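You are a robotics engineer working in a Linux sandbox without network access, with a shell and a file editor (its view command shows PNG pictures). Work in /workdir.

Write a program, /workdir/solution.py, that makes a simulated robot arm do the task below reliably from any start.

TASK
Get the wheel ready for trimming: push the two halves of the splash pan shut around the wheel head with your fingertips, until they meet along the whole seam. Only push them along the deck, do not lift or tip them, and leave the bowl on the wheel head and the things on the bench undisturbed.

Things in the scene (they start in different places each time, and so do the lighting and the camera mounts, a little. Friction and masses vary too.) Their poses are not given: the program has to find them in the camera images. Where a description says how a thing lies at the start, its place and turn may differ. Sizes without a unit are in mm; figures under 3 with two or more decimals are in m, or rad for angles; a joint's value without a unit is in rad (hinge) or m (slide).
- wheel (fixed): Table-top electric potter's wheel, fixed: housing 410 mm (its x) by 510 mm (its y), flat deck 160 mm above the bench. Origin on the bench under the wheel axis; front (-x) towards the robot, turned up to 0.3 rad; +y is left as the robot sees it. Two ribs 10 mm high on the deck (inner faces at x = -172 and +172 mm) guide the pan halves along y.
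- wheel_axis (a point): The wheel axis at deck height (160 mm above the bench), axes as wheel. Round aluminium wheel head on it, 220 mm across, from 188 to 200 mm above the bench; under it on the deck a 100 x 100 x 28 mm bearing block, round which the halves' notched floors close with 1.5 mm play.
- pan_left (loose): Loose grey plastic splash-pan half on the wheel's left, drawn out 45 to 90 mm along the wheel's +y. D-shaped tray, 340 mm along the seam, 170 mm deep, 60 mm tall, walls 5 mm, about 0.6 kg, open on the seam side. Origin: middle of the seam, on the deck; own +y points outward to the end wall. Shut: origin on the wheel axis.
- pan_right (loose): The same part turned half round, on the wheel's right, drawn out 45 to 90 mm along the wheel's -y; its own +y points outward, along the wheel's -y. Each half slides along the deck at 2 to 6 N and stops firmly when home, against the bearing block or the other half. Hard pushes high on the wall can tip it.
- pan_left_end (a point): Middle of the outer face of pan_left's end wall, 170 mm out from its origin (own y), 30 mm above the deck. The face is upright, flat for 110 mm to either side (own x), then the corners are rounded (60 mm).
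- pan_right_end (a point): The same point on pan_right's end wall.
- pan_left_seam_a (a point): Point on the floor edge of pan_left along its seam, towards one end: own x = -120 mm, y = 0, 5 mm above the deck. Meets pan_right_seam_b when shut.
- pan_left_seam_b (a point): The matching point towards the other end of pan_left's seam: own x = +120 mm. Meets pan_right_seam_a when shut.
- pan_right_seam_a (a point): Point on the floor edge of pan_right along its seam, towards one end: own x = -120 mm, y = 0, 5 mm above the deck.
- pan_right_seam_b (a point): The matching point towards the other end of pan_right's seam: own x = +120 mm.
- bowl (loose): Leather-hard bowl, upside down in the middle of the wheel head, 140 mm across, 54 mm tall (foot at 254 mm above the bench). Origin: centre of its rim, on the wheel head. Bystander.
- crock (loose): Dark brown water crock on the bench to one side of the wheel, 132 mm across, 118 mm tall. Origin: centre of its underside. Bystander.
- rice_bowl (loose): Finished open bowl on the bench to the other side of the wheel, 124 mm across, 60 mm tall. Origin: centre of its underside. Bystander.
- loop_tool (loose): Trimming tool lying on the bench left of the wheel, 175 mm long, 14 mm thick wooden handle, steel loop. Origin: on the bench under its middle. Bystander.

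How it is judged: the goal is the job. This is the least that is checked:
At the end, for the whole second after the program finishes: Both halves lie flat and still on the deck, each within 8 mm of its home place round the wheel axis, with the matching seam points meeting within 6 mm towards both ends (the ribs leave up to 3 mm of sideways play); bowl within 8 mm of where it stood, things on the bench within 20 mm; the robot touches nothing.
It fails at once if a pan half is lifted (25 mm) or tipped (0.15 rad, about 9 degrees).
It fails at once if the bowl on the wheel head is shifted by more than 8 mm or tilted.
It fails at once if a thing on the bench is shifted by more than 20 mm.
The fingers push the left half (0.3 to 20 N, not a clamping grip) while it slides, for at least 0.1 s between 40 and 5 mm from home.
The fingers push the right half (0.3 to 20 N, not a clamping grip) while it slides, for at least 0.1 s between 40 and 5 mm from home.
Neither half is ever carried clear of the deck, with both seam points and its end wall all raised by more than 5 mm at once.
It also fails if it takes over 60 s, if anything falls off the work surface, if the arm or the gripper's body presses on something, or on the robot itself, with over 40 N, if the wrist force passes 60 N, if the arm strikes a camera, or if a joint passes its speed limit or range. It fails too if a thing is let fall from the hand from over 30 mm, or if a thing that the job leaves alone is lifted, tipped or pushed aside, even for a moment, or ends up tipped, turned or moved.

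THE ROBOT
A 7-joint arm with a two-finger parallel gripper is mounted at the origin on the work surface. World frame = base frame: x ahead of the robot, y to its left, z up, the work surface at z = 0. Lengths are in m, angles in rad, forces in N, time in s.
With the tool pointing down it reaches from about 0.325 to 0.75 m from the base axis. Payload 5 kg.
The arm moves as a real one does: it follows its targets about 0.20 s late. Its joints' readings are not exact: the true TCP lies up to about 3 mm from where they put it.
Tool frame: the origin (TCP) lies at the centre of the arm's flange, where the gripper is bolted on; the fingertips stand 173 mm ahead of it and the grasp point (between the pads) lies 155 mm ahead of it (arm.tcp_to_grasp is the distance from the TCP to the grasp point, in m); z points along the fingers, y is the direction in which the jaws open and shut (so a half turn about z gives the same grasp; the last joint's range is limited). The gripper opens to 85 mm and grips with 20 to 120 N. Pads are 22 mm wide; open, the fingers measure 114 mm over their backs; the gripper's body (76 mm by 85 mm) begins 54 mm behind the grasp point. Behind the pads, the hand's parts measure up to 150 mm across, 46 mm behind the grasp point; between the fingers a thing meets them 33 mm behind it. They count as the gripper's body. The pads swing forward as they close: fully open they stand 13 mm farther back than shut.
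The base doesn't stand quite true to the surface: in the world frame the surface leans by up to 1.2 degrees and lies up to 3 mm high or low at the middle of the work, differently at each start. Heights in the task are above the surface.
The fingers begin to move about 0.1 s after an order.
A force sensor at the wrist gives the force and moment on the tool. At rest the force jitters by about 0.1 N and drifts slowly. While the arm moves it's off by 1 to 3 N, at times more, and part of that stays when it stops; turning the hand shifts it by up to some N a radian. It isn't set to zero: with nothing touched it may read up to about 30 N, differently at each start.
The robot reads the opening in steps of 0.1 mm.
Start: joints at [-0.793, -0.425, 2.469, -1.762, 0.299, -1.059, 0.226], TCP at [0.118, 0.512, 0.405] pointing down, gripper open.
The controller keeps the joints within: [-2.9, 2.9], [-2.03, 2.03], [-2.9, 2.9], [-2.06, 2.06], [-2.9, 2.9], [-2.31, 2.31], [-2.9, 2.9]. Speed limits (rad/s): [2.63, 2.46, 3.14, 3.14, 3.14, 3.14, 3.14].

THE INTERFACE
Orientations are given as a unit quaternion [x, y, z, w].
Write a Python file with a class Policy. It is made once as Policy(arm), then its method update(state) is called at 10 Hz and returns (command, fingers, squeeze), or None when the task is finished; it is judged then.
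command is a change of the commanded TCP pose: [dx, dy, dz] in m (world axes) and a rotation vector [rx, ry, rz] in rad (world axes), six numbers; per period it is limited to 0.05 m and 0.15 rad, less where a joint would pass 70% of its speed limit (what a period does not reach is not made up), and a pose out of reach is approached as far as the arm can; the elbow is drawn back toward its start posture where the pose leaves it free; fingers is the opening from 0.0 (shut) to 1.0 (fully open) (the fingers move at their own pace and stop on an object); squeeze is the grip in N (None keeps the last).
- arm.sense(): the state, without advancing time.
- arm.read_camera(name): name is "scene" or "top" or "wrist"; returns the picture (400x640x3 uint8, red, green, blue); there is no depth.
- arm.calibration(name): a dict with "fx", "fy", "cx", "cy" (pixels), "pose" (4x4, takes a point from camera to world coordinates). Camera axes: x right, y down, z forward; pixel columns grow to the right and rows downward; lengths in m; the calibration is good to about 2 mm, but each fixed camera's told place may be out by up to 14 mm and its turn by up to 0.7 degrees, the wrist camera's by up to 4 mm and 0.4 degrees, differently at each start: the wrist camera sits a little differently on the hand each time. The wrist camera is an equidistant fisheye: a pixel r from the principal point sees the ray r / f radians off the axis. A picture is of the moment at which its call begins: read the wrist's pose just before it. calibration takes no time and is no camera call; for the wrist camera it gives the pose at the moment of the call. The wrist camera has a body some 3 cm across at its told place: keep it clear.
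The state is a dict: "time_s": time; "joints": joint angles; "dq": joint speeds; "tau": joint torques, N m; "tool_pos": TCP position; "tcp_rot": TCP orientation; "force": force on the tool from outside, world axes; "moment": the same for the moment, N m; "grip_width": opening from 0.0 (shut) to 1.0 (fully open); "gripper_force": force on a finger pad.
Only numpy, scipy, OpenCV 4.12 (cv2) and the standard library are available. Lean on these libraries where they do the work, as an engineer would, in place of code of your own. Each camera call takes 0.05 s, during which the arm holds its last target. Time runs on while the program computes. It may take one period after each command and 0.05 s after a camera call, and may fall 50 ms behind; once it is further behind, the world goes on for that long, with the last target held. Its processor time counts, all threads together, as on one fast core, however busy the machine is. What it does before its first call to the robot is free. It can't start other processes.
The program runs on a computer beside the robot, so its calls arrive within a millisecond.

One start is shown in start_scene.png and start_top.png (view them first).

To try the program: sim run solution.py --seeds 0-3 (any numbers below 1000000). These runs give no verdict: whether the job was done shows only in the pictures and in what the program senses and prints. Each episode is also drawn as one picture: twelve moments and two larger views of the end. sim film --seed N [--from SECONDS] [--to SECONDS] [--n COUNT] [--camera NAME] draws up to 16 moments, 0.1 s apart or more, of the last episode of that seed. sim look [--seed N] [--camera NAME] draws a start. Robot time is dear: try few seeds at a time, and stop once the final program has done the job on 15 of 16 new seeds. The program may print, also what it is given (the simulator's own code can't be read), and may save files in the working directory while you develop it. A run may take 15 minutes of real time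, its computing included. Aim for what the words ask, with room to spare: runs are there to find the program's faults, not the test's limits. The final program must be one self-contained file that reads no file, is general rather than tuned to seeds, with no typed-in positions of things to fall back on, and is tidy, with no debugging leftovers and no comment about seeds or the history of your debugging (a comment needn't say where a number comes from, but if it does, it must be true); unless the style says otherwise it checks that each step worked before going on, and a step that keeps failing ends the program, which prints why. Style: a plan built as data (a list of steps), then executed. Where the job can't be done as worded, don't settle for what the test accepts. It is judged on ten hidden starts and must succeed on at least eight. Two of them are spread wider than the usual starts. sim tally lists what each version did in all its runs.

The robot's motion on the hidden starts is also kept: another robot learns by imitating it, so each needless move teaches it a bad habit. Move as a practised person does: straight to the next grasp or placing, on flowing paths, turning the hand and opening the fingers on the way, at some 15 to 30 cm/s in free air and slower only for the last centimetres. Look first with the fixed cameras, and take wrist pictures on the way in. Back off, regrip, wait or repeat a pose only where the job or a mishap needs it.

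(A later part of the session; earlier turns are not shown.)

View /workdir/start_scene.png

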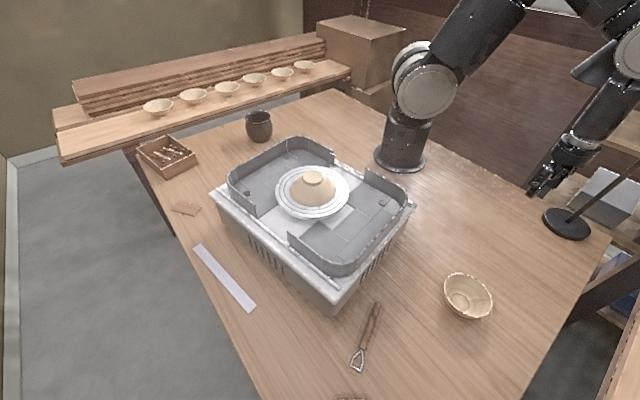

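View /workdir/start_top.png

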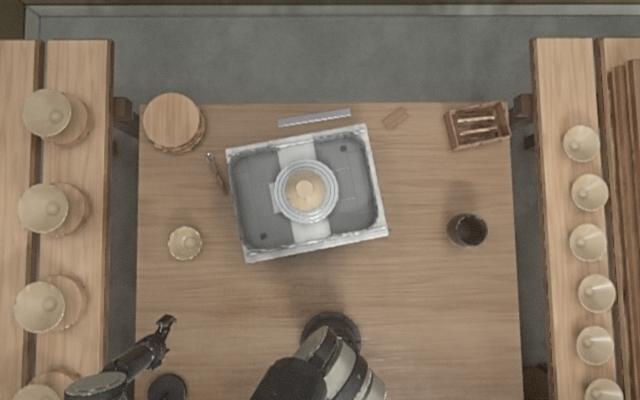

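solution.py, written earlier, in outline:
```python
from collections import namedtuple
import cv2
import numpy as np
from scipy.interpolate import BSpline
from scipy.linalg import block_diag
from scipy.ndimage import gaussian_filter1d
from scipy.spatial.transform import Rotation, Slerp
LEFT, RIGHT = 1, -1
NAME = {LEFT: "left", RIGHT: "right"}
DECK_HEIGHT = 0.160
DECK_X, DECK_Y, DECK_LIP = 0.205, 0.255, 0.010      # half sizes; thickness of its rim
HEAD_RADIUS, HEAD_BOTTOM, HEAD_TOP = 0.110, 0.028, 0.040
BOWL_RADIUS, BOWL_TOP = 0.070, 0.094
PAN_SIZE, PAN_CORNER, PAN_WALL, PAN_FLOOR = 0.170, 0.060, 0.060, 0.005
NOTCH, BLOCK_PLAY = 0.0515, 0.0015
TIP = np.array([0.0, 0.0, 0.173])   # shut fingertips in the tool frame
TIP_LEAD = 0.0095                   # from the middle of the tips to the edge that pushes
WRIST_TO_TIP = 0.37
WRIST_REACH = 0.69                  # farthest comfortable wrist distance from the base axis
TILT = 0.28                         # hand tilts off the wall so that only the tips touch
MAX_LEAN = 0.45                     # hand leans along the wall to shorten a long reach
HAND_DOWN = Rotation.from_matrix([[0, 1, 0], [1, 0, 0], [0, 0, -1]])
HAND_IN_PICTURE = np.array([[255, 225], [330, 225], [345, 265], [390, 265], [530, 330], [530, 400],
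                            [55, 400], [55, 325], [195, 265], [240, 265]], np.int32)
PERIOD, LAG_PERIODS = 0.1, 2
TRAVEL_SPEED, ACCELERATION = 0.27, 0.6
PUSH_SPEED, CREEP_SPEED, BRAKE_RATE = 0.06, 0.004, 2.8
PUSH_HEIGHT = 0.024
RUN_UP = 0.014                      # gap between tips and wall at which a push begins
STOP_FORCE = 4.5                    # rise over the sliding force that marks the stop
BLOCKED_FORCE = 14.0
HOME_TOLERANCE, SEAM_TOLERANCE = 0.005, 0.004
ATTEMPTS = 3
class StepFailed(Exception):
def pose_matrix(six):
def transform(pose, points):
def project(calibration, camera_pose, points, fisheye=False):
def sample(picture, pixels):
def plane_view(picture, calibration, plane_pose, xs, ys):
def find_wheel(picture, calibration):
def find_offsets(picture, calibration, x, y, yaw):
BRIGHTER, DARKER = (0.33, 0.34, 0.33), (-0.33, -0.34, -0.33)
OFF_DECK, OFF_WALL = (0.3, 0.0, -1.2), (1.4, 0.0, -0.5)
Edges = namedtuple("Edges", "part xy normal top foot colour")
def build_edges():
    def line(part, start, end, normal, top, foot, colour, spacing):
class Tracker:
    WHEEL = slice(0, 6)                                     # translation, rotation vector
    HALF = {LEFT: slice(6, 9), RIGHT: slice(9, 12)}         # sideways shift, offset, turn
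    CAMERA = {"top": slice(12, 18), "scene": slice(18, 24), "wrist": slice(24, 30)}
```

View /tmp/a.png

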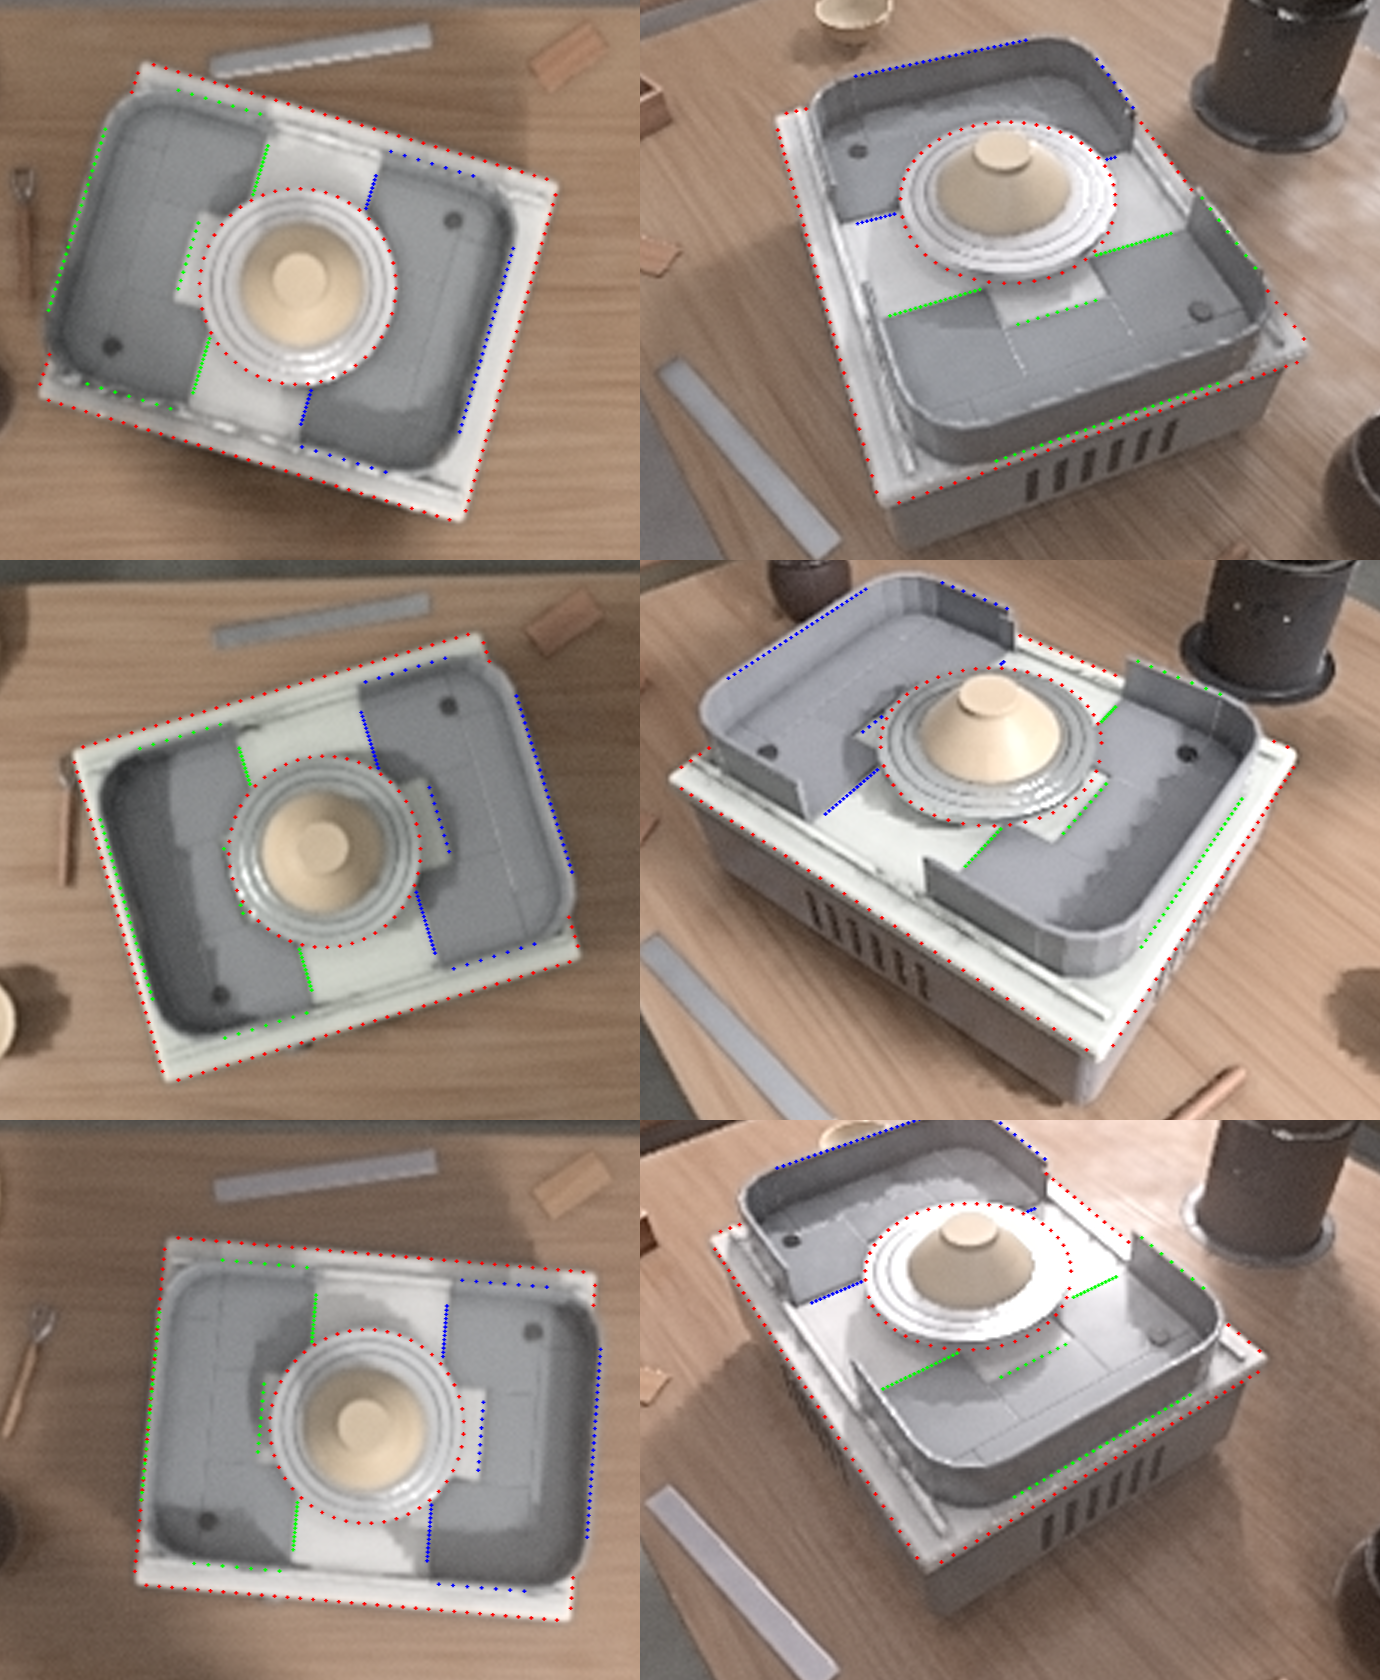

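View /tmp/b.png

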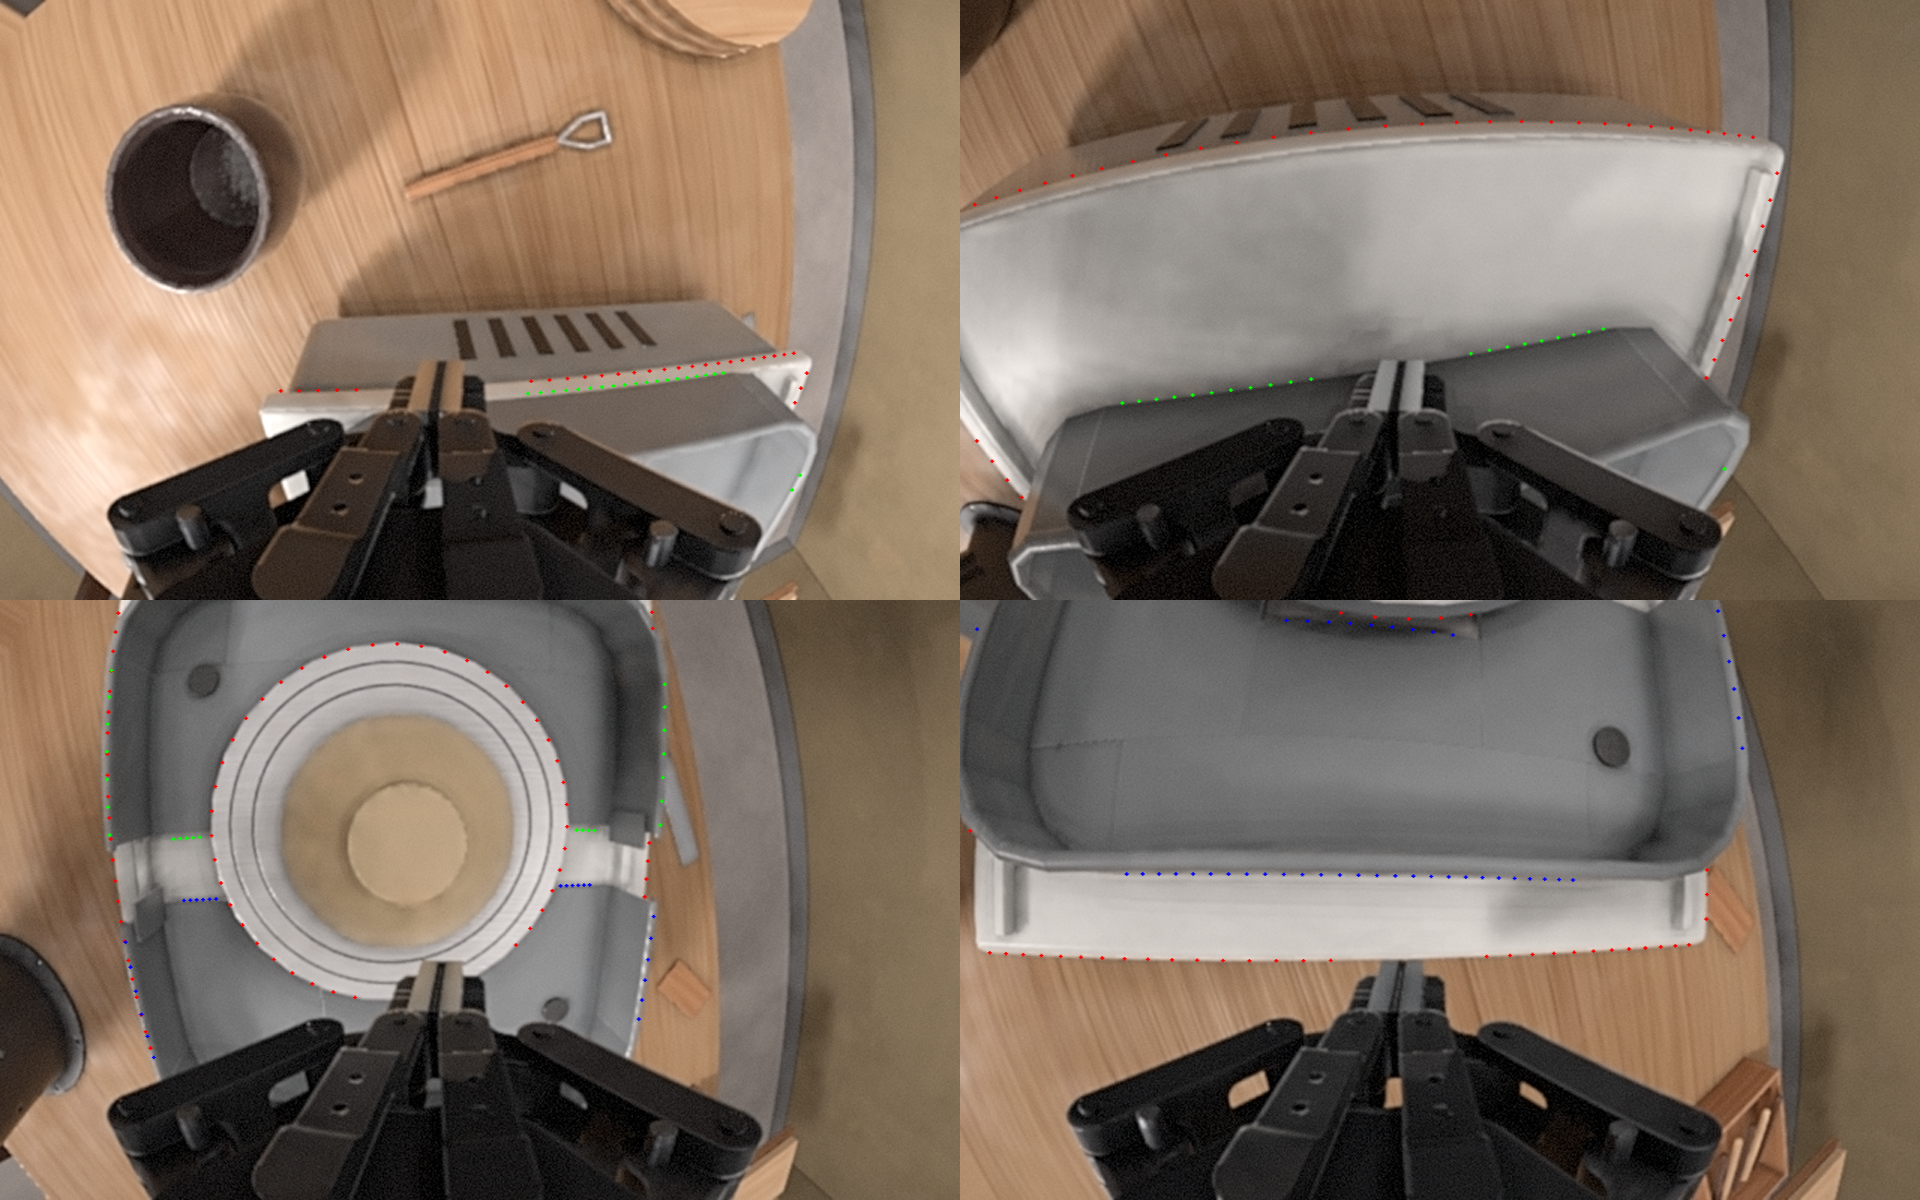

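```bash
cd /workdir; cat > mock.py <<'E'
import numpy as np,pickle,itertools,cv2
from scipy.spatial.transform import Rotation as Rot
import solution as S
np.set_printoptions(precision=2,suppress=True,linewidth=200)
q0=np.array([-0.7934,-0.4249,2.4696,-1.7623,0.2989,-1.0587,0.2258]); lim=np.array([2.9,2.03,2.9,2.06,2.9,2.31,2.9]); vl=np.array([2.63,2.46,3.14,3.14,3.14,3.14,3.14])
ax=np.array([[0,0,1],[0,1,0],[0,0,1],[0,-1,0],[0,0,1],[0,-1,0],[0,0,1.]])
off=np.array([[0,.1105,.3626],[0,0,.4212],[0,-.0957,0],[0,0,.3402],[0,-.0692,0],[0,0,.1995],[0,0,0]])
def fk(q):
    R=np.eye(3);p=np.zeros(3);Z=[];P=[]
    for i in range(7):
        Z.append(R@ax[i]);P.append(p);R=R@cv2.Rodrigues(ax[i]*q[i])[0];p=p+R@off[i]
    Z=np.array(Z);return p,R@np.diag([-1,-1,1]),np.r_[np.cross(Z,p-np.array(P)).T,Z.T]
def ik(q,p,R,g):
    for it in range(6):
        a,B,J=fk(q); e=np.r_[p-a,cv2.Rodrigues(R@B.T)[0].ravel()]
        Jp=J.T@np.linalg.inv(J@J.T+1e-4*np.eye(6))
        q=np.clip(q+Jp@e+(np.eye(7)-np.linalg.pinv(J)@J)@(q0-q)*(g if it==0 else 0),-lim,lim)
    return q,np.linalg.norm(e[:3])
if __name__=='__main__':
    log,_,_=pickle.load(open('logs/l000.pkl','rb'))
    for i in (0,30,35,100,120,175,200,220):
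        q=log[i]['joints'];p,R,J=fk(q);n=np.linalg.svd(J)[2][-1]; print(i,np.linalg.norm(p-log[i]['tool_pos']).round(4),n,(n@(q-q0)).round(3),q-q0)
    def clear(tip,R,d):
        # clearance of hand points (wheel frame) to walls and bowl
        pts=[(sx*hx,sy*hy,-s) for s,hx,hy in((0,.011,.008),(.02,.011,.014),(.038,.0135,.018),(.048,.0195,.03),(.072,.038,.043),(.075,.0135,.065)) for sx in(-1,1) for sy in(-1,1)]
        P=tip+R.apply(pts); out=[]
        for side in(1,-1):
            y=side*P[:,1]-d[side]; c=np.maximum(np.c_[abs(P[:,0]),abs(y)]-.11,0); h=abs(np.linalg.norm(c,axis=1)-.0575)-.0025
            h=np.hypot(np.maximum(h,0),np.maximum(-y,0)); out.append(np.hypot(h,np.maximum(P[:,2]-.06,0)).min())
        b=np.hypot(np.maximum(np.hypot(P[:,0],P[:,1])-.07,0),np.maximum(P[:,2]-.094,0)).min()
        return min(out),b
    for x,y,yaw,dd in itertools.product((.51,.62),(-.1,.13),(-.36,.36),(.04,.095)):
        P=S.Policy(None); P.tracker=S.Tracker(x,y,yaw,{1:dd,-1:dd}); P.observe=lambda c:None
        q=q0.copy(); p,R,_=fk(q); P.rotation=Rot.from_matrix(R); P.tip=p+R@S.TIP; d={1:dd,-1:dd}
        Q=[q];E=[];C=[];T=[];st=[]
        def do(cmd,free=True):
            global q
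            p=P.tip-P.rotation.apply(S.TIP); q,e=ik(q,p,P.rotation.as_matrix(),.05);Q.append(q);E.append(e);st.append(np.linalg.norm(cmd[0][:3]))
            P.state=dict(tool_pos=p,tcp_rot=P.rotation.as_quat(),force=np.zeros(3))
            if free:C.append((np.linalg.norm(P.in_wheel_frame(P.tip)[[0,2]]-[0,.024]),)+clear(P.in_wheel_frame(P.tip),Rot.from_euler('z',-yaw)*P.rotation,d))
        P.state=dict(tool_pos=p,tcp_rot=P.rotation.as_quat(),force=np.zeros(3)); res=[]
        for side in(1,-1):
            C=[];n=len(Q)
            for c in P.reach(side): do(c)
            C=np.array(C); k=len(C)//3; res+=[f'{(len(Q)-n)/10}s wall {C[(C[:,0]>.03),1].min()*1e3:.0f}/{C[k:,1].min()*1e3:.0f} bowl {C[:,2].min()*1e3:.0f} lean {np.arcsin((Rot.from_euler("z",-yaw)*P.rotation).apply([0,0,1])[0]):.2f}']
            o=P.tracker.wheel_pose()[:3,1]*side
            for i in range(int((dd+.014)/.004)): do(P.command(P.tip-o*.004,P.rotation),False)
            d[side]=0;P.touching=side
        for c in P.withdraw(-1): do(c)
        Q=np.array(Q); print(x,y,yaw,dd,res,'J1',Q[:,0].min().round(2),'J4',Q[:,3].min().round(2),Q[:,3].max().round(2),'J6',Q[:,5].max().round(2),'J7',Q[:,6].min().round(2),'v',(abs(np.diff(Q,axis=0))*10/vl).max().round(2),'err',np.round(max(E)*1e3,1),'step',np.round(max(st),3))
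E
OMP_NUM_THREADS=1 python3 mock.py
```

```text
0 0.0 [-0.34  0.24  0.66 -0.01 -0.42  0.03  0.47] -0.0 [ 0.  0. -0. -0.  0.  0.  0.]
30 0.0 [-0.07  0.19  0.7  -0.06 -0.65 -0.03  0.21] -0.071 [-1.2  -0.82  0.12  1.24 -0.13 -0.58 -0.58]
35 0.0 [-0.08  0.19  0.7  -0.05 -0.65 -0.03  0.21] -0.059 [-1.2  -0.81  0.12  1.23 -0.13 -0.58 -0.58]
100 0.0 [-0.21  0.26  0.63 -0.03 -0.57 -0.04  0.41] -0.054 [-1.07 -0.53  0.07  0.54 -0.17 -0.19 -0.68]
120 0.0 [-0.21  0.26  0.62 -0.03 -0.57 -0.04  0.42] -0.06 [-1.07 -0.51  0.07  0.49 -0.18 -0.16 -0.69]
175 0.0 [-0.41  0.1   0.64  0.01 -0.42  0.12  0.46] -0.035 [-1.98  0.11  0.26 -0.24  0.32  0.44 -2.04]
200 0.0 [-0.4   0.1   0.62 -0.   -0.43  0.11  0.49] -0.084 [-1.78  0.15  0.23 -0.3   0.27  0.51 -1.85]
Traceback (most recent call last):
  File "/workdir/mock.py", line 22, in <module>
    q=log[i]['joints'];p,R,J=fk(q);n=np.linalg.svd(J)[2][-1]; print(i,np.linalg.norm(p-log[i]['tool_pos']).round(4),n,(n@(q-q0)).round(3),q-q0)
      ~~~^^^
IndexError: list index out of range
```

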